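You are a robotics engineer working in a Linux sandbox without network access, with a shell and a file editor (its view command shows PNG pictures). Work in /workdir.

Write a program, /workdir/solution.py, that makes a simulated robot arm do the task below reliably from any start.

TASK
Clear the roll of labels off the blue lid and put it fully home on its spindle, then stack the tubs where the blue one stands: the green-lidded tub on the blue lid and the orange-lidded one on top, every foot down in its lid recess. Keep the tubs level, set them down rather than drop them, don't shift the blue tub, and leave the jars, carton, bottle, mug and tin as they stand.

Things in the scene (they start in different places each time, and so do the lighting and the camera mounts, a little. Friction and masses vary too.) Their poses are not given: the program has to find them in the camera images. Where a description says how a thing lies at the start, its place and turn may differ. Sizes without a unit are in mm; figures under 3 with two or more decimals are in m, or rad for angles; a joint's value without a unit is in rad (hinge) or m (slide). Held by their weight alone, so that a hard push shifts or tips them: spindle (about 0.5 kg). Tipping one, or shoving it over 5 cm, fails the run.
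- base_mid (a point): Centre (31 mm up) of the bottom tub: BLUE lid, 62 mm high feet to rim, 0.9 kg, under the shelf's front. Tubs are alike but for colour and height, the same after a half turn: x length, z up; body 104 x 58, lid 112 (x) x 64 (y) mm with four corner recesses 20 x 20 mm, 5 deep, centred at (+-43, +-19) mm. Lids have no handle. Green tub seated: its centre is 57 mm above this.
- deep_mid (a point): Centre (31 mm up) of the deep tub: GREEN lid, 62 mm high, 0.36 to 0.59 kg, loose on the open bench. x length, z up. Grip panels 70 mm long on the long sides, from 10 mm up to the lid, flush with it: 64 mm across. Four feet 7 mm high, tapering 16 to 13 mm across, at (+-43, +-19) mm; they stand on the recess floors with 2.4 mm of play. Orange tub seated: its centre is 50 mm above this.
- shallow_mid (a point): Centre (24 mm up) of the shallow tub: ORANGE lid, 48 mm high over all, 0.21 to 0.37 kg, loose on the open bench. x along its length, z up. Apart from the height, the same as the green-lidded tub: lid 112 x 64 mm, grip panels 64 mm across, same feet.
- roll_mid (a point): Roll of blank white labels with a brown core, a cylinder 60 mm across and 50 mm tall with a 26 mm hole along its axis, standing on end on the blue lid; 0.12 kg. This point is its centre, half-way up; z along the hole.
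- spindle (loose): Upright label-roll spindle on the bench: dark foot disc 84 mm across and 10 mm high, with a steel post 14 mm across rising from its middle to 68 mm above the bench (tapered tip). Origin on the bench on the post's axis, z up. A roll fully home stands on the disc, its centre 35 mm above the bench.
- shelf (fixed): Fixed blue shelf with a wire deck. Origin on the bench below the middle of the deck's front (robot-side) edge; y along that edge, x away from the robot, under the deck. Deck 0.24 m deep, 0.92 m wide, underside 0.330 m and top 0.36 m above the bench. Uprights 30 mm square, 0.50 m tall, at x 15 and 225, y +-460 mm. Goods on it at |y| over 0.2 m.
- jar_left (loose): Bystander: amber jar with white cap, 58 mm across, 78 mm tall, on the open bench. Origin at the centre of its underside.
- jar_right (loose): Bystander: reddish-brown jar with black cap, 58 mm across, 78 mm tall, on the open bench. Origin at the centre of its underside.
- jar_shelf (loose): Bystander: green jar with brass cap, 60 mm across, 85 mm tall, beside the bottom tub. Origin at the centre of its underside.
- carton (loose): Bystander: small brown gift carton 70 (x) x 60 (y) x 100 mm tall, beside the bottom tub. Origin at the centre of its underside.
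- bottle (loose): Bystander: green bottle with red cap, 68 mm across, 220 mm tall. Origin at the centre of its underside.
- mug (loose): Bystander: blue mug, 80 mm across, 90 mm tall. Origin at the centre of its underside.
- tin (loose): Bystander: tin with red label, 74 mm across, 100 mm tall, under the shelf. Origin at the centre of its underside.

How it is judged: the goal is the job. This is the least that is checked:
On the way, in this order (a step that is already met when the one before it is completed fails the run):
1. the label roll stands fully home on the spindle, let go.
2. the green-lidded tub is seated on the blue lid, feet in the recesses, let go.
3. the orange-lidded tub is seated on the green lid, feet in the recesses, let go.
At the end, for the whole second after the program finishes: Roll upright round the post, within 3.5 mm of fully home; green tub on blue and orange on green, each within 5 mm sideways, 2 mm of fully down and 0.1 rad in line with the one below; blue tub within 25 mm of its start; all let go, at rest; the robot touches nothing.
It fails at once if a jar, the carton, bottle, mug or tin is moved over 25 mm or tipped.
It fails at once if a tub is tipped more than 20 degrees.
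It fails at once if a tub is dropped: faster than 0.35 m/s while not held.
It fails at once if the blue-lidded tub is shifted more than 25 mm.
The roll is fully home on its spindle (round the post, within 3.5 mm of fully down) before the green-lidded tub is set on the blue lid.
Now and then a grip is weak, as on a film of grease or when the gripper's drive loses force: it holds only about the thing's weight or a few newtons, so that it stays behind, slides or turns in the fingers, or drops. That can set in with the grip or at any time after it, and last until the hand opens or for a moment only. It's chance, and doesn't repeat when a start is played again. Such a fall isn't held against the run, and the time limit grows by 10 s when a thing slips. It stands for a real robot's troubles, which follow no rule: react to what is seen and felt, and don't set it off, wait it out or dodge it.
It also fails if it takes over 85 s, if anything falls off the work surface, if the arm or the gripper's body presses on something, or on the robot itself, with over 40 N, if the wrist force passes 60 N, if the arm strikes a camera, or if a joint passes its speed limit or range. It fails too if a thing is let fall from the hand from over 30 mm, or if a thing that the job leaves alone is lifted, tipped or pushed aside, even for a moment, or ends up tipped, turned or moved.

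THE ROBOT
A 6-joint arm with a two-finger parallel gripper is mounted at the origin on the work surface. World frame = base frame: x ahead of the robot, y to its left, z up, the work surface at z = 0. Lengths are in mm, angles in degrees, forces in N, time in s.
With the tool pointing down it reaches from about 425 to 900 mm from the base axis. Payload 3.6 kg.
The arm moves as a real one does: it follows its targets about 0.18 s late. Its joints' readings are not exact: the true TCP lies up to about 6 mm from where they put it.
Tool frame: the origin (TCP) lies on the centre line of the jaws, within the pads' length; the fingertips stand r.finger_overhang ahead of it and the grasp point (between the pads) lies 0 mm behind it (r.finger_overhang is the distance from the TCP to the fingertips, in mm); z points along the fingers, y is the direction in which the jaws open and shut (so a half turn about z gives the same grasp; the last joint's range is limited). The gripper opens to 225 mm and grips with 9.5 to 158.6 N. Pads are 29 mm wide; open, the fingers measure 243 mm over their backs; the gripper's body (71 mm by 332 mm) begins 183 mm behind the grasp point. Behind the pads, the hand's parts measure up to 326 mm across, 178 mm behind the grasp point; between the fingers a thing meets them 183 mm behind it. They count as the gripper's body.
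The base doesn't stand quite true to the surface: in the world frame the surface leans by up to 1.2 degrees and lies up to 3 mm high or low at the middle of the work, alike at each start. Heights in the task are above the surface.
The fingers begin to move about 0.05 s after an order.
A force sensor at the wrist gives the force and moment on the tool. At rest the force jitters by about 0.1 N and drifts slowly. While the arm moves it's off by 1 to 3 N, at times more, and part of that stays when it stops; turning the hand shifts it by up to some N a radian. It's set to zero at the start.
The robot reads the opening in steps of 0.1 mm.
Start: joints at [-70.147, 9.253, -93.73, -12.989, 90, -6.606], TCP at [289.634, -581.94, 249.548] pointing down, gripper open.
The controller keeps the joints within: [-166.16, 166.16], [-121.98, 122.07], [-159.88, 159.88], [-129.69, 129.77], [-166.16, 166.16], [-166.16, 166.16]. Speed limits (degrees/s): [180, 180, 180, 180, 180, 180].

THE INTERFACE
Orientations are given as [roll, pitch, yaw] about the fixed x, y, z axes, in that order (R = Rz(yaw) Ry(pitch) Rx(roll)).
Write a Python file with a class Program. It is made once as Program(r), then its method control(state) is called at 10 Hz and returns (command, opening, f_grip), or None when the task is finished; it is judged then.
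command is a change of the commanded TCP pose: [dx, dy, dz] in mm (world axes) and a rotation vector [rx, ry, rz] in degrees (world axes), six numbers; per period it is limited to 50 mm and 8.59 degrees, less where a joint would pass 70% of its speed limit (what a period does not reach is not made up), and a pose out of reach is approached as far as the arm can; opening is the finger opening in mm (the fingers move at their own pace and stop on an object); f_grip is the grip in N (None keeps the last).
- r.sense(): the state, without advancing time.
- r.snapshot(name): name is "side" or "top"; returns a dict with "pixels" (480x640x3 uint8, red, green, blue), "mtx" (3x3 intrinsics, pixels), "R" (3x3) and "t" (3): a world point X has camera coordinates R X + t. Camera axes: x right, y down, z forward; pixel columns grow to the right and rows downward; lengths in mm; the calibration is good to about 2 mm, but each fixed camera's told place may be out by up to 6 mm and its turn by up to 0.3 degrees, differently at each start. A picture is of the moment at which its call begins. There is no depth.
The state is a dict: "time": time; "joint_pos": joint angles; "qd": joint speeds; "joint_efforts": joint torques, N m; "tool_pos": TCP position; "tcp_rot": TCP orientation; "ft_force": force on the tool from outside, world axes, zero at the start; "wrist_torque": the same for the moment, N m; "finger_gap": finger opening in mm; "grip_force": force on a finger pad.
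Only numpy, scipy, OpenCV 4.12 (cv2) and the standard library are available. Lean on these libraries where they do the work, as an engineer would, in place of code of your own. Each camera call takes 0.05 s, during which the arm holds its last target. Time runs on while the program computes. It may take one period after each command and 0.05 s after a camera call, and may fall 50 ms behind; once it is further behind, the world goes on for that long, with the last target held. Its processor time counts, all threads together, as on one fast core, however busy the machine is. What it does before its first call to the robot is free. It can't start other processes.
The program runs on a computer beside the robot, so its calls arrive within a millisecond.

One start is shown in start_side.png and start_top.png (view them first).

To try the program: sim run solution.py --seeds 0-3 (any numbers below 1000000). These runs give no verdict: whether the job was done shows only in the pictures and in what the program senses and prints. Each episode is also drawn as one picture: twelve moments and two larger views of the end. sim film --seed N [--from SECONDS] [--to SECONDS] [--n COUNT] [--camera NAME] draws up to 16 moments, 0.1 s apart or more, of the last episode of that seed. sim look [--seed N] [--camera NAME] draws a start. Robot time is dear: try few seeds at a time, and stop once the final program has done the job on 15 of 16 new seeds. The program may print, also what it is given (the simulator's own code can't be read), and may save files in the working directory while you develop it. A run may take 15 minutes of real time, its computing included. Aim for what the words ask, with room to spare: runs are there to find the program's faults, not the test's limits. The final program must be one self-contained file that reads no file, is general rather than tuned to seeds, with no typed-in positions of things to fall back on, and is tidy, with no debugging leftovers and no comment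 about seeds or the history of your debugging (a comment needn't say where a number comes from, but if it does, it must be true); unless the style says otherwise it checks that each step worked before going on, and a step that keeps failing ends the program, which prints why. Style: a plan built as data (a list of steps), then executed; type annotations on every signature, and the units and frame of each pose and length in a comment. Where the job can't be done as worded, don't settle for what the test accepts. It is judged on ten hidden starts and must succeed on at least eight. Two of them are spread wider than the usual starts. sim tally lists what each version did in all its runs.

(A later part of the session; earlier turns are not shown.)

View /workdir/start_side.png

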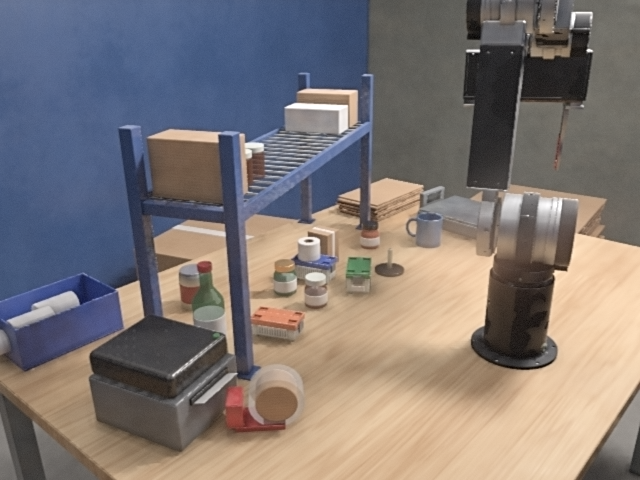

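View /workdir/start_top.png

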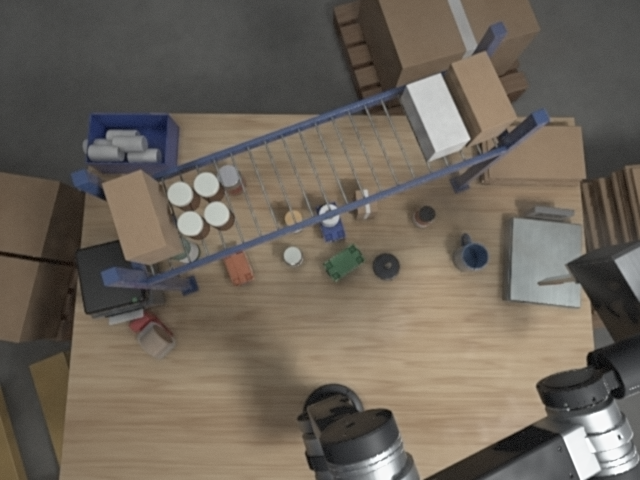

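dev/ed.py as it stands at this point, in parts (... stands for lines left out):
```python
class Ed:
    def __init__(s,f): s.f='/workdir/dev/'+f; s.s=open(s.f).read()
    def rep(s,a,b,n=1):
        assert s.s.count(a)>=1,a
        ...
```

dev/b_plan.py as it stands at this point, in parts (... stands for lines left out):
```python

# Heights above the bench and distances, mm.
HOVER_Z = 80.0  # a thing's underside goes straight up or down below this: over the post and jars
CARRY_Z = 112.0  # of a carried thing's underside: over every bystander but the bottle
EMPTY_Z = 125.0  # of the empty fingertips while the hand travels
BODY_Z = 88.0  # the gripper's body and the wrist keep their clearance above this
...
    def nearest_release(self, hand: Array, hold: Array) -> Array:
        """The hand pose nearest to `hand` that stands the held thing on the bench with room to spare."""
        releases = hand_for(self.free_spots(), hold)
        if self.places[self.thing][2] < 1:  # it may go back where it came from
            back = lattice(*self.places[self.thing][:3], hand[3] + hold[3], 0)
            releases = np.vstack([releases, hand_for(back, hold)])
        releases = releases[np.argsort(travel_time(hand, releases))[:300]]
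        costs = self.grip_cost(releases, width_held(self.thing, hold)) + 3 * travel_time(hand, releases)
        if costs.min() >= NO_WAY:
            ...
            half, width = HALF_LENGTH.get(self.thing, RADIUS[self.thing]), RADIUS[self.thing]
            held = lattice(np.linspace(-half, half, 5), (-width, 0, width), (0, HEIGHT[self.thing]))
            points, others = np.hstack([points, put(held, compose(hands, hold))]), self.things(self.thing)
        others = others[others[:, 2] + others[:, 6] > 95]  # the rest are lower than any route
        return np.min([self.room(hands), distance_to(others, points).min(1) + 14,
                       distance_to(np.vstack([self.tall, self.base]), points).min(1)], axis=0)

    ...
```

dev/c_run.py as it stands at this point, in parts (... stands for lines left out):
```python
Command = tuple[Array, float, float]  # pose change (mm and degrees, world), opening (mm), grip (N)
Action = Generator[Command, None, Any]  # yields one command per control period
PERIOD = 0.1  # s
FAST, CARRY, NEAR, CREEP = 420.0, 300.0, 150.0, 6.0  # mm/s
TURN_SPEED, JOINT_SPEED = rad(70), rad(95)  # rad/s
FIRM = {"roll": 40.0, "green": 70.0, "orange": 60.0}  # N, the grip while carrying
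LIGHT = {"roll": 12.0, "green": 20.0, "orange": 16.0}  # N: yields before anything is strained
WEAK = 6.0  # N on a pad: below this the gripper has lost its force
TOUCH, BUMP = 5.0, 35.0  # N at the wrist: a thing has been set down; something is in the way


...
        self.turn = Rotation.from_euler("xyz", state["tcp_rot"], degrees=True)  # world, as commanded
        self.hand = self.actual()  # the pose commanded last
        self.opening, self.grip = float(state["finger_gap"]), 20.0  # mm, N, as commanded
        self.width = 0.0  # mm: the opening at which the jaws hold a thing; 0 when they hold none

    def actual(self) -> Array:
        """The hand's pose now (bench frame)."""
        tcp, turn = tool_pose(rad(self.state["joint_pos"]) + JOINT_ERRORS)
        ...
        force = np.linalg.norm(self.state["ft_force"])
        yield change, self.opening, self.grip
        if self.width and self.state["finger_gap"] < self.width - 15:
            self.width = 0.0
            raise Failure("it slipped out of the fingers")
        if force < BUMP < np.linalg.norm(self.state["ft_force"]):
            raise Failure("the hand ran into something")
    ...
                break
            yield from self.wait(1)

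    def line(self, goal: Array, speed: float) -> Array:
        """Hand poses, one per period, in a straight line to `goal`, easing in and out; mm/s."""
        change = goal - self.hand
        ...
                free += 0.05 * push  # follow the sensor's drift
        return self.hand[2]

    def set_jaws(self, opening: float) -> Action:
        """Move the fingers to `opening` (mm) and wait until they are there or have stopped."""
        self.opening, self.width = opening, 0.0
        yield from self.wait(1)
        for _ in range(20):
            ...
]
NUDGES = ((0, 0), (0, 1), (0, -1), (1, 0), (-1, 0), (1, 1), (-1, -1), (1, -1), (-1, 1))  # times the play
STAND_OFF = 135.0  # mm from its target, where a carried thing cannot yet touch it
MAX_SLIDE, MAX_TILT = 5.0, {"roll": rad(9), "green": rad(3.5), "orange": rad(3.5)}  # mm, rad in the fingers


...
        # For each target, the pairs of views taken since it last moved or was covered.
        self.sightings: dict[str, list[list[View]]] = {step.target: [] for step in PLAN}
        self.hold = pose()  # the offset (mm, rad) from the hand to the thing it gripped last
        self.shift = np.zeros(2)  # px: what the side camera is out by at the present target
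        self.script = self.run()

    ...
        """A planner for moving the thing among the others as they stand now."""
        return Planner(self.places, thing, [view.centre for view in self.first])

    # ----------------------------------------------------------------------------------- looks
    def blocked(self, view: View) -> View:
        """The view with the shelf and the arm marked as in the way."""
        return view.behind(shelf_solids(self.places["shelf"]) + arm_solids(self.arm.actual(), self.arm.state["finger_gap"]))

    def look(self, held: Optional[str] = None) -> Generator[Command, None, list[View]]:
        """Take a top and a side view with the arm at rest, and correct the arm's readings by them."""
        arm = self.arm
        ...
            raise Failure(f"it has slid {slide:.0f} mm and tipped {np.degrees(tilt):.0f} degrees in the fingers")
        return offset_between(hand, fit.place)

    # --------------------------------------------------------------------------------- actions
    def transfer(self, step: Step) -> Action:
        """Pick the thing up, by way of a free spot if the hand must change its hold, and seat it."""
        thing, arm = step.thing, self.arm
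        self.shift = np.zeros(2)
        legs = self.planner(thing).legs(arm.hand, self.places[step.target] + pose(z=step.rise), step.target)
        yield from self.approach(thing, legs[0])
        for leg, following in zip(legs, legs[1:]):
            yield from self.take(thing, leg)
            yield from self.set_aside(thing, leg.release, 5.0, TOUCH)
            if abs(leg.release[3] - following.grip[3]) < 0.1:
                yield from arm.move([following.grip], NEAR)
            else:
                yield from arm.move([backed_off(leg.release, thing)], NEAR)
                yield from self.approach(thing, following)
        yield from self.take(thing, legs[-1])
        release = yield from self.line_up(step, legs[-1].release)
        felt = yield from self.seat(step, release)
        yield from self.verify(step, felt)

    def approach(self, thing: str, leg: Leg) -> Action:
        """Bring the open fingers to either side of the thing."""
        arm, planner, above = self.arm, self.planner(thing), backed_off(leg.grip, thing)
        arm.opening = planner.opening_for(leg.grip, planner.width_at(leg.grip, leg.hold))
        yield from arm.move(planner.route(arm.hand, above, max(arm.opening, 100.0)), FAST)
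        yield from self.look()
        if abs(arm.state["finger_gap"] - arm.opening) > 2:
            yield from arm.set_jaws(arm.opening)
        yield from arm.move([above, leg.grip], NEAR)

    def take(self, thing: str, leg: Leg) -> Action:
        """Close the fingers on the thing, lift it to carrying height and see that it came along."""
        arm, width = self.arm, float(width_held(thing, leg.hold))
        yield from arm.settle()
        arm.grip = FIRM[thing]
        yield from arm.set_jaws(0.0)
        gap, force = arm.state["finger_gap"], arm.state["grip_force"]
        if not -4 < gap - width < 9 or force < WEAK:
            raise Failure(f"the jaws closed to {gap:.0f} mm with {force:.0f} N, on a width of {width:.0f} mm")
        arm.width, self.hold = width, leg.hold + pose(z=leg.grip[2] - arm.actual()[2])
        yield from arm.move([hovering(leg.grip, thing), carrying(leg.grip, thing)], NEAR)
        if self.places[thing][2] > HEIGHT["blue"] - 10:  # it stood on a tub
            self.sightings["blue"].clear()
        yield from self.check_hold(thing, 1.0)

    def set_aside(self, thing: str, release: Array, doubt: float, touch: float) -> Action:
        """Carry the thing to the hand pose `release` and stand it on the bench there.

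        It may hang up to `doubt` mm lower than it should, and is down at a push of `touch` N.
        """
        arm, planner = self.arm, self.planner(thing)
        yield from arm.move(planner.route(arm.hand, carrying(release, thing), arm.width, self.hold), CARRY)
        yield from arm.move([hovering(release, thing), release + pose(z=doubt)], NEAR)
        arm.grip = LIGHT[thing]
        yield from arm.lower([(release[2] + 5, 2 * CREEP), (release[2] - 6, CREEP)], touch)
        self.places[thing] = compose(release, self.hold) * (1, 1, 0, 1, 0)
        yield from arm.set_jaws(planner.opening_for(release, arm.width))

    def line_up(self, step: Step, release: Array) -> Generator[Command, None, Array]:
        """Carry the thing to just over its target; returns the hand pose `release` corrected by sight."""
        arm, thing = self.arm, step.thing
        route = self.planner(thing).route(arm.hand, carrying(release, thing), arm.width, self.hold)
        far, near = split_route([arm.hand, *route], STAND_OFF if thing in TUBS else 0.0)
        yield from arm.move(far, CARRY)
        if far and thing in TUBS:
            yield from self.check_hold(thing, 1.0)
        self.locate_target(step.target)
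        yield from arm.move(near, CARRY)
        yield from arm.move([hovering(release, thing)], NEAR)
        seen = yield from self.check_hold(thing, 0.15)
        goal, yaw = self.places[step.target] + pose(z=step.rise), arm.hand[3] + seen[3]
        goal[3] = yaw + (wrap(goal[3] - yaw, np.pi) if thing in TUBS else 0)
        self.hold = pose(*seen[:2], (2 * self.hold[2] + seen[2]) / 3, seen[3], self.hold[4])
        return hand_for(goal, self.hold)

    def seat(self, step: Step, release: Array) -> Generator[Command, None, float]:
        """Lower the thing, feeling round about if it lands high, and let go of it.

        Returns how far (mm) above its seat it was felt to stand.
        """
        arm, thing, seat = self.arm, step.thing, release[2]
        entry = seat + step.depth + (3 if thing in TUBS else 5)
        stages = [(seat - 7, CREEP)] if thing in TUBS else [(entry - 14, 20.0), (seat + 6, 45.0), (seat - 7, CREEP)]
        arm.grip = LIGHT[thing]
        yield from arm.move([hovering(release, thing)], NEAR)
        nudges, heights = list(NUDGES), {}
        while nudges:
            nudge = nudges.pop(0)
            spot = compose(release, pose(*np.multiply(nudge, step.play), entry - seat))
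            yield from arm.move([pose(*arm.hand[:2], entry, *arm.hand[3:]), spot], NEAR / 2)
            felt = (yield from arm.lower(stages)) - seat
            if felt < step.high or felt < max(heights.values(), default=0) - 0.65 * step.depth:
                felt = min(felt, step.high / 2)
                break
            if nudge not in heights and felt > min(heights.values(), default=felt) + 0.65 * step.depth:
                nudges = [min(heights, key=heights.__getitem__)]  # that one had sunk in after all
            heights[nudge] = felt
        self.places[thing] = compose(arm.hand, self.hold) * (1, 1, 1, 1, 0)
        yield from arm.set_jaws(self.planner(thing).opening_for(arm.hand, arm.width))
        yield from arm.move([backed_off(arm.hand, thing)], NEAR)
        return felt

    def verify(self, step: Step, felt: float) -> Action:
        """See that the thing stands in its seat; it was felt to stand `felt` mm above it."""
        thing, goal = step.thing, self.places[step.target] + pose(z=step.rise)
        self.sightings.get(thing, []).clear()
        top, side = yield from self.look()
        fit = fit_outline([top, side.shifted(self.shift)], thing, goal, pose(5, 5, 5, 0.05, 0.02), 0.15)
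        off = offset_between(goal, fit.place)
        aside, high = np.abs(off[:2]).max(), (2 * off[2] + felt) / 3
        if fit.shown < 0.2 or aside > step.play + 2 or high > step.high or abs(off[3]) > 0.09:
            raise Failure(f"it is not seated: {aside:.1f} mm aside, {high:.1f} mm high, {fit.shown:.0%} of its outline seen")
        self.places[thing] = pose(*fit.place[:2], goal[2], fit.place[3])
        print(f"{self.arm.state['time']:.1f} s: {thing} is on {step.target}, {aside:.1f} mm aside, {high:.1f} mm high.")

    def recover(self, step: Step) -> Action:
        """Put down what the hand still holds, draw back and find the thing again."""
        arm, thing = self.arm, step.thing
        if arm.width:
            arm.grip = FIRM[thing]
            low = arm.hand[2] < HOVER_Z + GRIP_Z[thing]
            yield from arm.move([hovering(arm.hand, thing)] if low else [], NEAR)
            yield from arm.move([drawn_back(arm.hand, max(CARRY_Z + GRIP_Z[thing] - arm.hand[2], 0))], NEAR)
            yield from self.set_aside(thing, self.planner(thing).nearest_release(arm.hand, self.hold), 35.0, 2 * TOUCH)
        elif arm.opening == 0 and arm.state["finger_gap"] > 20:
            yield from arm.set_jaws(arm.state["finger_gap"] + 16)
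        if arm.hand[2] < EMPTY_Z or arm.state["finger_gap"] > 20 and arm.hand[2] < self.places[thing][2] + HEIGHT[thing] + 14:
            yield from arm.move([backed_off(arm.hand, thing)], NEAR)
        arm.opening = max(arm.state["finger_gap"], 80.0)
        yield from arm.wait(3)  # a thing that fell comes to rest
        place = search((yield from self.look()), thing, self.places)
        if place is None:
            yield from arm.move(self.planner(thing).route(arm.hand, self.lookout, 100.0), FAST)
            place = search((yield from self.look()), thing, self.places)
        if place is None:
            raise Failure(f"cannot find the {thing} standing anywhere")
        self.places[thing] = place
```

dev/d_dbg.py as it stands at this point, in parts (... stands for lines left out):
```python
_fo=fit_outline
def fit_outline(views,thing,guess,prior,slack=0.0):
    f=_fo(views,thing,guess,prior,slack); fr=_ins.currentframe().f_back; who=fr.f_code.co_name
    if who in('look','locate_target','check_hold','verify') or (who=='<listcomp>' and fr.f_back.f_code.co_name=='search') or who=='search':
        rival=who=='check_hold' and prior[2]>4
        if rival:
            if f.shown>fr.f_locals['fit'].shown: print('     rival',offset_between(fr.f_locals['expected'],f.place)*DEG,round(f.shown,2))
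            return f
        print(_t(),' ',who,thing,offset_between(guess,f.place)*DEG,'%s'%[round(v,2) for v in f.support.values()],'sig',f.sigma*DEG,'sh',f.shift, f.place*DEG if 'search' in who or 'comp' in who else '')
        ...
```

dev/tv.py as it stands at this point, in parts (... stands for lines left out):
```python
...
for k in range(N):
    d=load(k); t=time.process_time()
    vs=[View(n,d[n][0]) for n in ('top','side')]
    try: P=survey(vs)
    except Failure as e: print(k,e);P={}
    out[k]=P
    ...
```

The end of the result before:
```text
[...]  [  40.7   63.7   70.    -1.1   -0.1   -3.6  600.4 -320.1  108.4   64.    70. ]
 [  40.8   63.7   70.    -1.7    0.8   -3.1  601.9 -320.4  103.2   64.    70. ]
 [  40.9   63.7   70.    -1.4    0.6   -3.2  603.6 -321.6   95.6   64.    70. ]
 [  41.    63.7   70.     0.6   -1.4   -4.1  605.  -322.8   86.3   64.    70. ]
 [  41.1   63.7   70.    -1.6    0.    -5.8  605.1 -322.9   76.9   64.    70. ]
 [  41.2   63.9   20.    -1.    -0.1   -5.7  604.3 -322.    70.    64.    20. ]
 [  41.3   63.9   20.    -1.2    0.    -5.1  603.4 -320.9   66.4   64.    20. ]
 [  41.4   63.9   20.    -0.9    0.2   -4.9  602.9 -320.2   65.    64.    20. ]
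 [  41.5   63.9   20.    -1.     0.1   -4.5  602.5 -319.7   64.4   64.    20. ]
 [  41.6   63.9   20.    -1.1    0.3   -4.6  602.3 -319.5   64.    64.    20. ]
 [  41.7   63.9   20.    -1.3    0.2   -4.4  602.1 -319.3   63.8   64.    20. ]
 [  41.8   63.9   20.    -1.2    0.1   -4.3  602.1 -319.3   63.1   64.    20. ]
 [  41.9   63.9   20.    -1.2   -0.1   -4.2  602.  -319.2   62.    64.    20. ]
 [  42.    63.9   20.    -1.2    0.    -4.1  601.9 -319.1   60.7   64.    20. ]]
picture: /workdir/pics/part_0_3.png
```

```bash
cd /workdir; python3 - <<'E'
import sys; sys.path.insert(0,'/workdir/dev')
from ed import Ed
e=Ed('b_plan.py')
e.rep("CARRY_Z = 112.0  # of a carried thing's underside: over every bystander but the bottle","CARRY_Z = 136.0  # of a carried thing's underside: over all but the bottle, even if it slides a little")
e.rep("        others = others[others[:, 2] + others[:, 6] > 95]  # the rest are lower than any route\n","        others = others[others[:, 2] + others[:, 6] > 75]  # the rest are lower than any route\n")
e.rep("distance_to(others, points).min(1) + 14,","distance_to(others, points).min(1),")
e.rep("""        if self.places[self.thing][2] < 1:  # it may go back where it came from
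            back = lattice(*self.places[self.thing][:3], hand[3] + hold[3], 0)
            releases = np.vstack([releases, hand_for(back, hold)])
""","")
e.save()
e=Ed('c_run.py')
e.rep("420.0, 300.0, 150.0, 6.0","420.0, 300.0, 170.0, 7.0")
e.rep('LIGHT = {"roll": 12.0, "green": 20.0, "orange": 16.0}  # N: yields before anything is strained\nWEAK = 6.0  # N on a pad: below this the gripper has lost its force\n','LIGHT = {"roll": 12.0, "green": 20.0, "orange": 16.0}  # N, while setting down: yields before anything is strained\n')
e.rep("""when they hold none
""","""when they hold none
        self.least_force = 0.0  # N on a pad: with less, the grip counts as failing
""")
e.rep("""            self.width = 0.0
            raise Failure("it slipped out of the fingers")
""","""            self.width = self.least_force = 0.0
            raise Failure("it slipped out of the fingers")
        if self.state["grip_force"] < self.least_force:
            self.least_force = 0.0
            raise Failure("the grip has gone weak")
""")
e.cut("    def line(self","    def set_jaws(",'''    def glide(self, goals: list[Array], speed: float) -> Action:
        """Go through the hand poses without stopping, easing in and out, at up to `speed` mm/s."""
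        path, marks = np.array([self.hand, *goals]), [0.0]  # marks: s at full speed
        for start, end in zip(path, path[1:]):
            change, joints = end - start, solve_arm(np.linspace(start, end, 21))[0]
            marks.append(marks[-1] + max(np.linalg.norm(change[:3]) / speed, np.linalg.norm(change[3:]) / TURN_SPEED,
                                         20 * np.abs(np.diff(joints, axis=0)).max() / JOINT_SPEED, 1e-6))
        if marks[-1] < 1e-4:
            return
        ease = min(0.15 + speed / 2000, np.sqrt(marks[-1] * 0.3))  # s
        times = (np.arange(np.ceil((max(marks[-1], ease) + ease) / PERIOD)) + 0.5) * PERIOD
        progress = np.cumsum(np.minimum(np.minimum(times, times[::-1]) / ease, 1))
        for mark in progress / progress[-1] * marks[-1]:
            yield from self.step(np.array([np.interp(mark, marks, column) for column in path.T]))

    def move(self, goals: Iterable[Array], speed: float) -> Action:
        """Go to each hand pose in a straight line, at up to `speed` mm/s."""
        for goal in goals:
            yield from self.glide([goal], speed)

    def lower(self, stages: list[tuple[float, float]], touch: float = TOUCH) -> Generator[Command, None, float]:
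        """Go down until the load is pushed up by `touch` N; returns the TCP's height (mm) then.

        Each stage gives a height of the TCP (mm) and the speed (mm/s) at which to go down to it.
        """
        yield from self.settle()
        free = self.state["ft_force"][2]
        for floor, speed in stages:
            while self.hand[2] > floor + 0.01:
                yield from self.step(self.hand - pose(z=min(self.hand[2] - floor, speed * PERIOD)))
                if self.state["ft_force"][2] - free > touch:
                    height = self.actual()[2]
                    yield from self.step(pose(*self.hand[:2], height - 0.3, *self.hand[3:]))
                    if self.state["ft_force"][2] - free > 0.7 * touch:  # a jolt would have passed by now
                        return height
        return self.hand[2]

    def ease_grip(self, force: float) -> None:
        """Hold on with only `force` N, and carry on even if the grip weakens."""
        self.grip, self.least_force = force, 0.0

''')
e.rep("self.opening, self.width = opening, 0.0","self.opening, self.width, self.least_force = opening, 0.0, 0.0")
e.rep("""MAX_SLIDE, MAX_TILT = 5.0, {"roll": rad(9), "green": rad(3.5), "orange": rad(3.5)}  # mm, rad in the fingers""",
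"""MAX_SLIDE = 6.5  # mm that a thing may seem to have slid in the fingers
MAX_TILT = {"roll": rad(10), "green": rad(4), "orange": rad(4)}  # rad that it may seem to have tipped""")
e.cut("    def look(self","    # ------------------------------------------------------------------",'''    def look(self, held: Optional[str] = None) -> list[View]:
        """Take a top and a side view. With nothing `held`, they also correct the arm's readings."""
        arm = self.arm
        shots = [self.robot.snapshot(TOP[0])]
        arm.state = self.robot.sense()
        shots.append(self.robot.snapshot(SIDE[0]))
        views = [View(first.name, shot, first) for first, shot in zip(self.first, shots)]
        if not held:
            hand = arm.actual()
            casing = fit_outline(views[:1], "hand", hand, pose(7, 7, 0, 0.004))
            if casing.shown > 0.35:
                arm.error[:2] += casing.place[:2] - hand[:2]
                arm.hand = arm.hand + pose(*casing.place[:2] - hand[:2])
        views = [self.blocked(view) for view in views]
        load = [put(shape(held), compose(arm.actual(), self.hold))] if held else []
        for sightings in self.sightings.values():
            sightings.append([view.behind(load) for view in views])
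        return views

    def locate_target(self, target: str) -> None:
        """Refit the target in the clearest pictures of it."""
        place = self.places[target]
        rim = put(shape(target) * (1, 1, 0), place + pose(z=shape(target)[:, 2].max()))
        points = np.linspace(rim, np.roll(rim, 3, axis=0), 6).reshape(-1, 3)
        views = [min(reversed(same), key=lambda view: view.sample(view.hidden, points).mean())
                 for same in zip(*self.sightings[target])]
        by_colour = match(views, target, place[None], pose(8, 8, yaw=0.1 * (target in TUBS)))[0]
        fit, rival = [fit_outline(views, target, guess, pose(6, 6, 0, 0.08), 1.0) for guess in (place, by_colour)]
        if rival.shown > fit.shown + 0.03:
            fit = rival
        if fit.shown > 0.2:
            self.places[target], self.shift = fit.place, fit.shift

    def see_hold(self, thing: str, spread: float, slack: float) -> Array:
        """The offset (mm, rad) from the hand to the held thing, as the cameras see it.

        `spread` (mm) is the doubt about it along the hand's heading, `slack` (px) that about the side camera.
        """
        top, side = self.look(thing)
        views, hand = [top, side.shifted(self.shift)], self.arm.actual()
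        expected = compose(hand, self.hold)
        fit = fit_outline(views, thing, expected, pose(spread, 3.5, 3, 0.012, 0.04), slack)
        least = 1.2 * fit.shown + 0.07  # what it takes to believe that the thing has slipped
        for slip in (pose(z=-11), pose(z=-24), pose(z=-7, tilt=0.2), pose(z=-7, tilt=-0.2)):
            rival = fit_outline(views, thing, expected + slip, pose(7, 3.5, 6, 0.012, 0.08), slack)
            if rival.shown > least:
                fit, least = rival, rival.shown
        return offset_between(hand, fit.place)

    def check_hold(self, thing: str, spread: float = 5.0, slack: float = 0.6) -> Array:
        """As see_hold, but fails if the thing has slid or tipped in the fingers."""
        seen = self.see_hold(thing, spread, slack)
        slide, tilt = self.hold[2] - seen[2], abs(seen[4] - self.hold[4])
        if slide > MAX_SLIDE or tilt > MAX_TILT[thing]:
            raise Failure(f"it has slid {slide:.0f} mm and tipped {np.degrees(tilt):.0f} degrees in the fingers")
        return seen

''')
e.cut("    def transfer(self",None,'''    def transfer(self, step: Step) -> Action:
        """Pick the thing up, by way of a free spot if the hand must change its hold, and seat it."""
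        thing, arm = step.thing, self.arm
        self.shift = np.zeros(2)
        legs = self.planner(thing).legs(arm.hand, self.places[step.target] + pose(z=step.rise), step.target)
        yield from self.approach(thing, legs[0])
        for leg, following in zip(legs, legs[1:]):
            yield from self.take(thing, leg)
            yield from self.carry(thing, leg.release)
            yield from self.set_down(thing, leg.release, TOUCH)
            if abs(leg.release[3] - following.grip[3]) < 0.1:
                yield from arm.move([following.grip], NEAR)
            else:
                yield from arm.move([backed_off(leg.release, thing)], NEAR)
                yield from self.approach(thing, following)
        yield from self.take(thing, legs[-1])
        release = yield from self.line_up(step, legs[-1].release)
        felt = yield from self.seat(step, release)
        yield from self.verify(step, felt)

    def approach(self, thing: str, leg: Leg) -> Action:
        """Bring the open fingers to either side of the thing."""
        arm, planner, above = self.arm, self.planner(thing), backed_off(leg.grip, thing)
        arm.opening = planner.opening_for(leg.grip, planner.width_at(leg.grip, leg.hold))
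        yield from arm.move(planner.route(arm.hand, above, max(arm.opening, 100.0)), FAST)
        yield from arm.settle()
        self.look()
        if abs(arm.state["finger_gap"] - arm.opening) > 2:
            yield from arm.set_jaws(arm.opening)
        yield from arm.glide([above, leg.grip], NEAR)

    def take(self, thing: str, leg: Leg) -> Action:
        """Close the fingers on the thing, lift it to carrying height and see that it came along."""
        arm, width = self.arm, float(width_held(thing, leg.hold))
        yield from arm.settle()
        arm.grip = FIRM[thing]
        yield from arm.set_jaws(0.0)
        if not -4 < arm.state["finger_gap"] - width < 9:
            raise Failure(f"the jaws closed to {arm.state['finger_gap']:.0f} mm on a width of {width:.0f} mm")
        arm.width, arm.least_force = width, FIRM[thing] / 2
        self.hold = leg.hold + pose(z=leg.grip[2] - arm.actual()[2])
        self.taken_at = leg.grip
        yield from arm.glide([hovering(leg.grip, thing), carrying(leg.grip, thing)], NEAR)
        yield from arm.wait(2)
        if self.places[thing][2] > HEIGHT["blue"] - 10:  # it stood on a tub
            self.sightings["blue"].clear()
        self.check_hold(thing)
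        self.taken_at = None

    def carry(self, thing: str, release: Array) -> Action:
        """Carry the thing to where it can be brought down to the hand pose `release`."""
        arm = self.arm
        yield from arm.move(self.planner(thing).route(arm.hand, carrying(release, thing), arm.width, self.hold), CARRY)

    def set_down(self, thing: str, release: Array, touch: float) -> Action:
        """Lower the thing towards the hand pose `release` until it is pushed up by `touch` N; let go."""
        arm, above = self.arm, hovering(release, thing)
        arm.ease_grip(LIGHT[thing])
        near = release + pose(z=np.clip(arm.hand[2] - release[2], 0, touch))  # more room where more push is needed
        yield from arm.glide([above, near] if arm.hand[2] > above[2] else [near], NEAR)
        yield from arm.lower([(release[2] + 2, 2 * CREEP), (release[2] - 2 - touch, CREEP)], touch)
        self.places[thing] = compose(release, self.hold) * (1, 1, 0, 1, 0)
        yield from arm.set_jaws(self.planner(thing).opening_for(release, arm.width))

    def line_up(self, step: Step, release: Array) -> Generator[Command, None, Array]:
        """Carry the thing to just over its target; returns the hand pose `release` corrected by sight."""
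        arm, thing = self.arm, step.thing
        route = self.planner(thing).route(arm.hand, carrying(release, thing), arm.width, self.hold)
        far, near = split_route([arm.hand, *route], STAND_OFF if thing in TUBS else 0.0)
        yield from arm.move(far, CARRY)
        if far and thing in TUBS:  # over the stack its ends are hidden, and there is no room for a slide
            yield from arm.settle()
            self.hold[0] = self.check_hold(thing)[0]
        self.locate_target(step.target)
        yield from arm.move(near, CARRY)
        yield from arm.move([hovering(release, thing)], NEAR)
        yield from arm.settle()
        seen = self.check_hold(thing, 3.5, 0.15)
        goal, yaw = self.places[step.target] + pose(z=step.rise), arm.hand[3] + seen[3]
        goal[3] = yaw + (wrap(goal[3] - yaw, np.pi) if thing in TUBS else 0)
        self.hold[[0, 1, 3]] = seen[[0, 1, 3]]
        return hand_for(goal, self.hold)

    def seat(self, step: Step, release: Array) -> Generator[Command, None, float]:
        """Lower the thing, feeling round about if it lands high, and let go of it.

        Returns how far (mm) above its seat it was felt to stand.
        """
        arm, thing, seat = self.arm, step.thing, release[2]
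        entry = seat + step.depth  # mm: the hand's height when the thing meets the post or the lid
        stages = [(entry + 3, 35.0), (seat - 7, CREEP)]
        if thing not in TUBS:
            stages[1:1] = [(entry - 9, 20.0), (seat + 5, 55.0)]
        arm.ease_grip(LIGHT[thing])
        nudges, heights = list(NUDGES), {}
        while nudges:
            nudge = nudges.pop(0)
            spot = compose(release, pose(*np.multiply(nudge, step.play)))
            level = max(arm.hand[2], entry + 7)
            yield from arm.move([pose(*hand[:2], level, *hand[3:]) for hand in (arm.hand, spot)], NEAR / 2)
            felt = (yield from arm.lower(stages)) - seat
            if felt < step.high or felt < max(heights.values(), default=0) - 0.65 * step.depth:
                felt = float(np.clip(felt, 0, step.high / 2))
                break
            if nudge not in heights and felt > min(heights.values(), default=felt) + 0.65 * step.depth:
                nudges = [min(heights, key=heights.__getitem__)]  # that one had sunk in after all
            heights[nudge] = felt
        self.places[thing] = compose(arm.hand, self.hold) * (1, 1, 1, 1, 0)
        yield from arm.set_jaws(self.planner(thing).opening_for(arm.hand, arm.width))
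        yield from arm.move([backed_off(arm.hand, thing)], NEAR)
        return felt

    def verify(self, step: Step, felt: float) -> Action:
        """See that the thing stands in its seat; it was felt to stand `felt` mm above it."""
        thing, goal = step.thing, self.places[step.target] + pose(z=step.rise)
        self.sightings.get(thing, []).clear()
        yield from self.arm.settle()
        top, side = self.look()
        fit = fit_outline([top, side.shifted(self.shift)], thing, goal, pose(5, 5, 5, 0.05, 0.02), 0.15)
        off = offset_between(goal, fit.place)
        aside, high = np.abs(off[:2]).max(), (off[2] + felt) / 2
        found = f"{aside:.1f} mm aside, {high:.1f} mm high, {fit.shown:.0%} of its outline seen"
        if fit.shown < 0.2 or aside > step.play + 2 or high > step.high or abs(off[3]) > 0.09:
            raise Failure(f"it is not seated: {found}")
        self.places[thing] = pose(*fit.place[:2], goal[2], fit.place[3])
        print(f"{self.arm.state['time']:.1f} s: {thing} is on {step.target}: {found}.")

    def put_away(self, thing: str) -> Action:
        """Stand a badly held thing back where it was just taken from, or else on a free spot."""
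        arm, release = self.arm, self.taken_at
        if release is None:
            yield from arm.glide([hovering(arm.hand, thing), carrying(arm.hand, thing)]
                                 if arm.hand[2] < CARRY_Z + GRIP_Z[thing] - 2 else [], NEAR)
        slide = np.clip(self.hold[2] - self.see_hold(thing, 5.0, 0.6)[2], 0, 35)
        self.hold[2] -= slide
        if release is None:
            release = self.planner(thing).nearest_release(arm.hand, self.hold)
            yield from self.carry(thing, release)
        else:
            release = release + pose(z=slide)
        yield from self.set_down(thing, release, 2 * TOUCH)

    def recover(self, step: Step) -> Action:
        """Put down what the hand still holds, draw back and find the thing again."""
        arm, thing = self.arm, step.thing
        if arm.width:
            yield from self.put_away(thing)
        self.taken_at = None
        if arm.opening == 0:
            yield from arm.set_jaws(arm.state["finger_gap"] + 16)
        if arm.hand[2] < CARRY_Z:
            yield from arm.move([backed_off(arm.hand, thing)], NEAR)
        yield from arm.wait(4)  # the arm, and a thing that fell, come to rest
        self.sightings[step.target].clear()
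        place = search(self.look(), thing, self.places)
        if place is None:
            yield from arm.move(self.planner(thing).route(arm.hand, self.lookout, 100.0), FAST)
            yield from arm.settle()
            place = search(self.look(), thing, self.places)
        if place is None:
            raise Failure(f"cannot find the {thing} standing anywhere")
        self.places[thing] = place
''')
e.rep("""        self.shift = np.zeros(2)  # px: what""","""        self.taken_at: Optional[Array] = None  # the hand pose of that grip, until the lift is over
        self.shift = np.zeros(2)  # px: what""")
e.save()
e=Ed('d_dbg.py')
e.rep("'check_hold'","'see_hold'",0).rep("fr.f_locals['fit'].shown","fr.f_locals['least']-.04").rep("fr.f_back.f_code.co_name=='search')","fr.f_back.f_code.co_name in('search','locate_target'))")
e.save()
E
sed -i 's/P=survey(vs)/P,sh=survey(vs);vs[1]=vs[1].shifted(sh)/' dev/tv.py
export OMP_NUM_THREADS=1 OPENBLAS_NUM_THREADS=1; python3 dev/tp.py
```

```text
[[-70.  10. -93. -12.  90.  -7.]]
0 0.3 12  |r   [-3. 24.][-51.  24.]0,0 c[24. 43.] f[32.] s[10.] [1, 1] |g R [-2.  0.][ 5. 33.]0,-3 c[47. 25.] f[17.] s[10.] [1, 1, 2] |o   [42. 36.][ 5. 36.]6,6 c[17. 28.] f[68.] s[10.] [2, 2]
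1 0.2 11  |r   [-10.  32.][-58.  32.]0,0 c[28. 34.] f[6.] s[10.] [1, 1] |g R [42.  0.][ 1. 23.]0,14 c[55. 33.] f[55.] s[6.] [1, 1, 1] |o   [-38.  24.][ 1. 24.]6,6 c[26. 16.] f[51.] s[6.] [2, 1]
2 0.3 13  |r   [-14.  30.][-62.  30.]0,0 c[27. 26.] f[32.] s[10.] [1, 1] |g R [14.  0.][-16.  33.]0,-3 c[23. 24.] f[49.] s[10.] [1, 1, 1] |o R [-18.   0.][-16.  38.]0,6 c[41. 21.] f[79.] s[10.] [2, 1, 2]
3 0.4 14  |r   [ 1. 26.][-21.  26.]0,0 c[43. 30.] f[35.] s[10.] [1, 1] |g R [-61.  23.][-11.  30.]-3,6 c[24. 24.] f[70.] s[10.] [2, 1, 1] |o E [10.  5.][-11.  35.]-1,6 c[29. 20.] f[81.] s[10.] [2, 1, 2]
4 0.3 13  |r   [ 2. 23.][25. 23.]0,0 c[24. 37.] f[25.] s[10.] [1, 1] |g E [13. 23.][-10.  32.]-10,-3 c[25. 24.] f[18.] s[10.] [2, 1, 2] |o R [-1.  0.][-10.  33.]0,6 c[64. 24.] f[99.] s[10.] [2, 1, 1]
5 0.3 12  |r   [-5. 33.][81. 33.]0,0 c[25. 31.] f[27.] s[10.] [1, 1] |g R [-10.   0.][-13.  33.]0,-3 c[34. 22.] f[36.] s[10.] [1, 1, 1] |o E [-16.  15.][-13.  36.]-4,6 c[39. 25.] f[44.] s[10.] [2, 1, 1]
6 0.2 13  |r   [ 0. 27.][72. 27.]0,0 c[26. 24.] f[41.] s[10.] [1, 1] |g R [-7.  0.][-6. 32.]0,6 c[49. 29.] f[52.] s[10.] [1, 1, 1] |o R [-47.  10.][-6. 35.]6,-3 c[26. 24.] f[69.] s[10.] [2, 1, 1]
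7 0.4 12  |r   [-1. 23.][-58.  23.]0,0 c[24. 41.] f[29.] s[10.] [1, 1] |g R [-33.   0.][-3. 32.]0,-3 c[42. 30.] f[71.] s[10.] [1, 1, 2] |o E [-3.  0.][-3. 33.]-0,-3 c[79. 25.] f[87.] s[10.] [2, 1, 1]
8 0.3 12  |r   [-2. 24.][47. 24.]0,0 c[24. 35.] f[32.] s[10.] [1, 1] |g E [-22.  17.][ 6. 32.]-7,6 c[27. 29.] f[35.] s[10.] [1, 1, 1] |o R [-22.  10.][ 6. 35.]-3,-3 c[38. 24.] f[64.] s[10.] [1, 1, 2]
9 0.4 15  |r   [ 2. 20.][14. 20.]0,0 c[23. 24.] f[38.] s[10.] [1, 1] |g E [16. 18.][13. 33.]-8,-3 c[26. 25.] f[24.] s[10.] [2, 1, 2] |o R [-31.   0.][13. 38.]0,6 c[49. 22.] f[83.] s[10.] [1, 1, 2]
10 0.2 11  |r   [-3. 24.][-3. 24.]0,0 c[24. 26.] f[33.] s[10.] [1, 1] |g   [57. 27.][-13.  27.]6,6 c[14. 25.] f[67.] s[8.] [1, 1] |o R [-19. -10.][-13.  36.]3,-3 c[28. 26.] f[44.] s[10.] [1, 1, 2]
11 1.7 11  |r   [22. 32.][-40.  32.]0,0 c[25. 11.] f[15.] s[10.] [1, 2] |g   [47. 29.][11. 29.]-3,-3 c[62. 20.] f[37.] s[10.] [2, 1] |o R [59. 15.][11. 32.]22,6 c[10. 16.] f[41.] s[10.] [1, 1, 1]
12 0.3 11  |r   [-4. 24.][-50.  24.]0,0 c[28. 26.] f[34.] s[10.] [1, 1] |g E [7. 0.][ 9. 32.]-0,-3 c[29. 25.] f[22.] s[10.] [1, 1, 1] |o R [8. 0.][ 9. 39.]0,-3 c[42. 27.] f[15.] s[10.] [2, 1, 1]
13 1.1 13  |r   [-7. 24.][17. 24.]0,0 c[24. 23.] f[31.] s[8.] [2, 1] |g R [38. 45.][-17.  32.]-3,-3 c[10. 31.] f[13.] s[10.] [2, 1, 2] |o R [4. 0.][-17.  36.]0,-3 c[39. 24.] f[14.] s[10.] [2, 1, 1]
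14 0.3 14  |r   [ 1. 24.][-94.  24.]0,0 c[25. 25.] f[47.] s[10.] [1, 2] |g   [91. 32.][10. 32.]-3,-3 c[18. 32.] f[9.] s[10.] [2, 2] |o R [-48.  10.][10. 36.]-3,-3 c[32. 24.] f[83.] s[10.] [1, 1, 1]
15 0.2 6  |r R [ 2. 23.][2. 0.]0,-0 c[25. 39.] f[48.] s[2.] [1, 2, 1] [453.  71. 143.   2.   0.] [563. -67.  90.   2.  23.]  FAIL green no grip on the green is within reach and clear of the shelf
16 0.3 13  |r   [-1. 20.][22. 20.]0,0 c[26. 38.] f[37.] s[10.] [1, 1] |g   [-106.  -30.][-171.  -30.]3,3 c[17. 21.] f[84.] s[9.] [1, 1] |o R [-42.   0.][ 9. 38.]0,-3 c[30. 24.] f[50.] s[10.] [2, 1, 2]
17 0.2 12  |r   [-1. 24.][23. 24.]0,0 c[29. 30.] f[26.] s[10.] [1, 1] |g   [-44.  24.][ 5. 24.]6,6 c[22. 24.] f[35.] s[6.] [2, 1] |o R [-15.   0.][ 5. 33.]0,-3 c[38. 27.] f[15.] s[10.] [1, 1, 1]
18 0.3 8  |r   [-16.  21.][-18.  21.]0,0 c[26. 21.] f[37.] s[10.] [2, 1] |g R [-80.  54.][-18.  32.]14,-3 c[20. 37.] f[30.] s[10.] [1, 1, 1] [553. 148. 151. -18.  32.] [466.  58.  32. -80.  54.]  FAIL orange no grip on the orange is within reach and clear of the shelf
19 0.2 11  |r   [-4. 26.][-39.  26.]0,0 c[24. 52.] f[34.] s[10.] [1, 1] |g   [ 4. 24.][ 2. 24.]6,6 c[11. 20.] f[47.] s[6.] [2, 1] |o R [3. 0.][ 2. 35.]0,-3 c[49. 27.] f[22.] s[10.] [1, 1, 2]
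20 0.2 10  |r   [ 0. 27.][24. 27.]0,0 c[37. 28.] f[5.] s[8.] [1, 1] |g R [41.  5.][16. 32.]-3,6 c[28. 20.] f[79.] s[10.] [1, 1, 1] |o   [75. 42.][16. 42.]-3,-3 c[48. 26.] f[41.] s[10.] [1, 1]
21 0.3 12  |r   [-13.  33.][-51.  33.]0,0 c[24. 35.] f[29.] s[10.] [1, 1] |g R [-47.   0.][-15.  33.]0,-3 c[39. 24.] f[21.] s[10.] [1, 1, 1] |o R [-19.   0.][-15.  39.]0,6 c[76. 28.] f[36.] s[10.] [2, 1, 1]
22 0.2 11  |r   [-1. 20.][25. 20.]0,0 c[25. 24.] f[37.] s[10.] [1, 1] |g   [-27.  32.][10. 32.]-3,-3 c[19. 31.] f[12.] s[10.] [2, 1] |o E [-6.  0.][10. 36.]-0,-3 c[69. 24.] f[31.] s[10.] [2, 1, 1]
23 0.3 12  |r   [-2. 26.][46. 26.]0,0 c[28. 27.] f[34.] s[10.] [1, 1] |g E [22. 23.][-12.  32.]-10,-3 c[26. 30.] f[14.] s[10.] [1, 1, 1] |o R [8. 0.][-12.  38.]0,-3 c[35. 27.] f[116.] s[10.] [2, 1, 2]
24 0.4 13  |r   [ 0. 26.][12. 26.]0,0 c[28. 26.] f[33.] s[10.] [1, 1] |g   [-54.  32.][-10.  32.]-3,-3 c[22. 27.] f[81.] s[10.] [2, 1] |o R [54.  0.][-10.  35.]0,6 c[46. 22.] f[86.] s[10.] [2, 1, 2]
25 0.3 13  |r   [-168.  -30.][-121.  -30.]-0,-0 c[38. 22.] f[39.] s[9.] [1, 1] |g R [-145.    0.][20. 38.]0,-3 c[43. 29.] f[126.] s[10.] [1, 1, 2] |o E [-5.  0.][20. 44.]-0,-3 c[48. 24.] f[65.] s[10.] [2, 1, 1]
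26 0.3 13  |r   [-0. 27.][-13.  27.]0,0 c[38. 37.] f[47.] s[10.] [1, 1] |g R [-48.   5.][-10.  33.]-3,-3 c[32. 29.] f[35.] s[10.] [1, 1, 1] |o R [56. 15.][-10.  36.]-3,6 c[25. 23.] f[60.] s[10.] [1, 1, 2]
27 0.3 12  |r   [ 2. 26.][-59.  26.]0,0 c[27. 23.] f[32.] s[10.] [1, 1] |g R [-42.  15.][-9. 32.]-3,-3 c[27. 22.] f[14.] s[10.] [1, 1, 2] |o   [29. 36.][-9. 36.]-3,-3 c[15. 15.] f[82.] s[10.] [2, 1]
28 0.2 11  |r   [-1. 17.][-85.  17.]0,0 c[24. 72.] f[44.] s[10.] [1, 1] |g   [-6. 23.][-7. 23.]6,6 c[14. 22.] f[32.] s[6.] [2, 1] |o   [75. 32.][-7. 32.]-3,-3 c[25. 26.] f[76.] s[10.] [1, 1]
29 0.2 12  |r   [ 0. 29.][12. 29.]0,0 c[29. 37.] f[31.] s[10.] [1, 1] |g R [16. 10.][-7. 32.]-3,-3 c[31. 33.] f[53.] s[9.] [2, 1, 1] |o R [-38.   0.][-7. 36.]0,-3 c[30. 25.] f[49.] s[10.] [1, 1, 1]
30 0.2 11  |r   [-1. 23.][-51.  23.]0,0 c[29. 41.] f[32.] s[10.] [1, 1] |g R [-31.  15.][13. 33.]-3,-3 c[45. 27.] f[18.] s[10.] [1, 1, 1] |o R [21.  0.][13. 38.]0,6 c[44. 23.] f[70.] s[10.] [1, 1, 1]
31 0.3 11  |r   [ 1. 23.][24. 23.]0,0 c[24. 39.] f[38.] s[10.] [1, 1] |g R [40.  0.][-11.  32.]0,-3 c[42. 23.] f[52.] s[10.] [1, 1, 2] |o   [-76.  35.][-11.  35.]6,6 c[22. 19.] f[26.] s[10.] [2, 1]
32 0.2 11  |r   [-3. 21.][22. 21.]0,0 c[23. 30.] f[17.] s[10.] [1, 1] |g   [-27.  26.][-0. 26.]6,6 c[16. 33.] f[35.] s[6.] [2, 1] |o   [70. 36.][-0. 36.]-3,-3 c[24. 28.] f[29.] s[10.] [1, 1]
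33 0.2 13  |r   [-2. 26.][-61.  26.]0,0 c[24. 24.] f[42.] s[10.] [1, 1] |g   [91. 30.][ 4. 30.]-3,-3 c[33. 34.] f[23.] s[9.] [2, 1] |o R [-70.   0.][ 4. 35.]0,-3 c[44. 28.] f[63.] s[10.] [1, 1, 1]
34 0.0 0  [ 290. -578.  258.  -64.    0.] [398. 226.  27. -70.   0.]  FAIL roll no grip on the roll is within reach and clear of the shelf
35 0.3 13  |r   [ 3. 23.][ 3. 23.]0,0 c[24. 27.] f[38.] s[10.] [1, 1] |g E [ 5. 10.][16. 35.]-4,-3 c[35. 37.] f[47.] s[10.] [1, 1, 1] |o R [-30.  10.][16. 39.]6,-3 c[22. 28.] f[35.] s[10.] [2, 1, 1]
36 0.3 12  |r   [ 1. 21.][71. 21.]0,0 c[21. 23.] f[36.] s[10.] [1, 2] |g R [-27.   0.][ 9. 32.]0,-3 c[42. 26.] f[73.] s[10.] [1, 1, 2] |o E [-13.   0.][ 9. 36.]-0,6 c[25. 26.] f[27.] s[10.] [1, 1, 1]
37 0.2 12  |r   [-2. 26.][72. 26.]0,0 c[23. 31.] f[99.] s[10.] [1, 1] |g E [35. 26.][-1. 33.]-11,-3 c[24. 35.] f[67.] s[10.] [1, 1, 1] |o   [77. 33.][-1. 33.]-3,-3 c[38. 24.] f[61.] s[10.] [1, 1]
38 1.7 0  [ 290. -578.  258.  -64.    0.] [558.  -9.  90. -17.  20.]  FAIL roll no clear route for the hand
39 0.3 11  |r   [ 1. 27.][11. 27.]0,0 c[24. 30.] f[23.] s[10.] [1, 1] |g R [20.  0.][-10.  32.]0,-3 c[56. 29.] f[24.] s[10.] [1, 1, 2] |o   [40. 26.][-10.  26.]32,32 c[19. 21.] f[51.] s[6.] [2, 1]
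40 0.2 11  |r   [-2. 24.][70. 24.]0,0 c[24. 29.] f[18.] s[10.] [1, 1] |g   [-11.  32.][-6. 32.]-3,-3 c[20. 39.] f[70.] s[10.] [2, 1] |o   [-48.  24.][-6. 24.]22,22 c[19. 21.] f[60.] s[6.] [2, 1]
41 0.2 11  |r   [ 6. 23.][-5. 23.]0,0 c[21. 25.] f[39.] s[10.] [1, 1] |g R [13.  0.][ 9. 26.]0,-3 c[29. 21.] f[49.] s[8.] [1, 1, 1] |o E [-5. 15.][ 9. 27.]-4,6 c[37. 19.] f[82.] s[10.] [2, 1, 1]
42 0.2 10  |r   [11. 26.][61. 26.]0,0 c[27. 31.] f[44.] s[10.] [1, 1] |g E [-5.  0.][10. 32.]-0,-3 c[93. 34.] f[54.] s[10.] [1, 1, 1] |o   [-53.  32.][10. 32.]-3,-3 c[16. 17.] f[68.] s[10.] [2, 1]
43 0.2 12  |r   [ 4. 24.][15. 24.]0,0 c[27. 26.] f[25.] s[10.] [1, 1] |g R [57.  0.][-5. 32.]0,6 c[37. 31.] f[82.] s[10.] [1, 1, 1] |o R [-14.  10.][-5. 35.]-3,-3 c[26. 26.] f[81.] s[10.] [2, 1, 1]
44 0.2 10  |r   [ 3. 23.][39. 23.]0,0 c[27. 34.] f[26.] s[10.] [1, 1] |g   [79. 32.][-4. 32.]-3,-3 c[40. 26.] f[63.] s[10.] [1, 1] |o R [-66.  10.][-4. 33.]-3,-3 c[28. 27.] f[93.] s[10.] [2, 1, 1]
45 0.2 11  |r   [ 2. 29.][13. 29.]0,0 c[38. 21.] f[29.] s[10.] [1, 1] |g   [60. 36.][10. 36.]-3,-3 c[ 9. 33.] f[82.] s[10.] [2, 1] |o R [11.  0.][10. 39.]0,-3 c[36. 25.] f[37.] s[10.] [1, 1, 1]
46 0.5 13  |r   [-13.  26.][-10.  26.]0,0 c[20. 15.] f[30.] s[9.] [2, 2] |g R [20.  5.][-5. 26.]32,-3 c[ 6. 19.] f[17.] s[9.] [1, 2, 2] |o E [-29.  10.][-5. 24.]-3,22 c[14. 22.] f[36.] s[9.] [2, 1, 2]
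47 0.3 11  |r   [-3. 27.][10. 27.]0,0 c[32. 36.] f[44.] s[10.] [1, 1] |g E [ -1. -10.][ 9. 33.]4,-3 c[18. 24.] f[59.] s[10.] [1, 1, 2] |o R [44. 27.][ 9. 38.]-3,6 c[23. 23.] f[31.] s[10.] [2, 1, 1]
48 0.3 11  |r   [ 7. 23.][45. 23.]0,0 c[9. 7.] f[31.] s[10.] [1, 1] |g E [3. 0.][10. 21.]-0,6 c[40. 22.] f[116.] s[6.] [1, 1, 2] |o   [-26.  18.][10. 18.]32,32 c[15. 24.] f[83.] s[6.] [2, 1]
49 1.1 9  |r   [-14.  21.][-51.  21.]0,0 c[26. 33.] f[31.] s[10.] [2, 1] |g R [-27.   5.][-13.  24.]-3,-3 c[24. 25.] f[20.] s[8.] [1, 1, 2] [543.  30. 151. -13.  24.] [445. -67.  32. -27.   5.]  FAIL orange no grip on the orange is within reach and clear of the shelf
50 0.3 14  |r   [-4. 23.][-17.  23.]0,0 c[21. 17.] f[38.] s[9.] [1, 1] |g R [31.  0.][10. 29.]0,14 c[40. 16.] f[57.] s[10.] [1, 1, 2] |o R [68. 51.][10. 35.]6,6 c[23. 11.] f[12.] s[10.] [2, 1, 2]
51 0.3 11  |r   [-2. 24.][10. 24.]0,0 c[27. 31.] f[37.] s[10.] [1, 1] |g R [74.  0.][ 6. 32.]0,-3 c[74. 27.] f[78.] s[10.] [1, 1, 2] |o   [45. 35.][ 6. 35.]6,6 c[18. 23.] f[13.] s[10.] [1, 1]
52 0.4 14  |r   [-14.  29.][57. 29.]0,0 c[26. 38.] f[20.] s[10.] [1, 1] |g R [ 9. 23.][-18.  35.]-3,-3 c[28. 25.] f[28.] s[10.] [2, 1, 1] |o R [-4.  0.][-18.  39.]0,6 c[85. 24.] f[65.] s[10.] [2, 1, 3]
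53 0.3 12  |r   [ 6. 24.][32. 24.]0,0 c[19. 40.] f[37.] s[10.] [1, 1] |g   [18. 23.][15. 23.]6,6 c[20. 16.] f[73.] s[8.] [2, 2] |o E [28.  5.][-165.  -25.]-1,-14 c[20. 17.] f[47.] s[10.] [1, 1, 2]
54 0.4 12  |r   [-9. 23.][-23.  23.]0,0 c[24. 24.] f[39.] s[10.] [2, 1] |g R [-76.  54.][-3. 26.]14,6 c[20. 13.] f[39.] s[9.] [1, 1, 2] |o   [29. 26.][-3. 26.]22,22 c[19. 14.] f[60.] s[10.] [2, 2]
55 0.3 12  |r   [-1. 26.][-71.  26.]0,0 c[25. 26.] f[25.] s[10.] [1, 1] |g   [65. 32.][-10.  32.]-3,-3 c[47. 27.] f[21.] s[10.] [2, 1] |o R [-22.   0.][-10.  33.]0,6 c[38. 24.] f[94.] s[10.] [2, 1, 1]
56 0.3 10  |r   [ 2. 23.][60. 23.]0,0 c[24. 36.] f[37.] s[10.] [1, 1] |g   [43. 26.][ 5. 26.]6,6 c[26. 25.] f[67.] s[6.] [1, 1] |o   [47. 23.][ 5. 23.]32,32 c[ 8. 23.] f[27.] s[6.] [2, 2]
57 0.2 10  |r   [ 3. 26.][ 1. 26.]0,0 c[29. 42.] f[32.] s[10.] [1, 1] |g   [44. 32.][-2. 32.]14,14 c[10. 35.] f[21.] s[10.] [2, 1] |o   [71. 32.][-2. 32.]6,6 c[ 9. 29.] f[33.] s[10.] [1, 1]
58 0.3 12  |r   [26. 27.][49. 27.]0,0 c[25. 25.] f[30.] s[10.] [1, 1] |g   [-33.  26.][29. 26.]32,32 c[ 7. 28.] f[19.] s[10.] [2, 2] |o R [-45.  10.][29. 36.]-3,6 c[30. 20.] f[37.] s[10.] [1, 1, 1]
59 0.3 11  |r   [-8. 26.][-80.  26.]0,0 c[27. 25.] f[35.] s[10.] [1, 1] |g   [-88.  30.][-19.  30.]6,6 c[ 7. 17.] f[49.] s[10.] [1, 2] |o R [9. 0.][-19.  33.]0,14 c[43. 18.] f[56.] s[10.] [2, 1, 2]
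```

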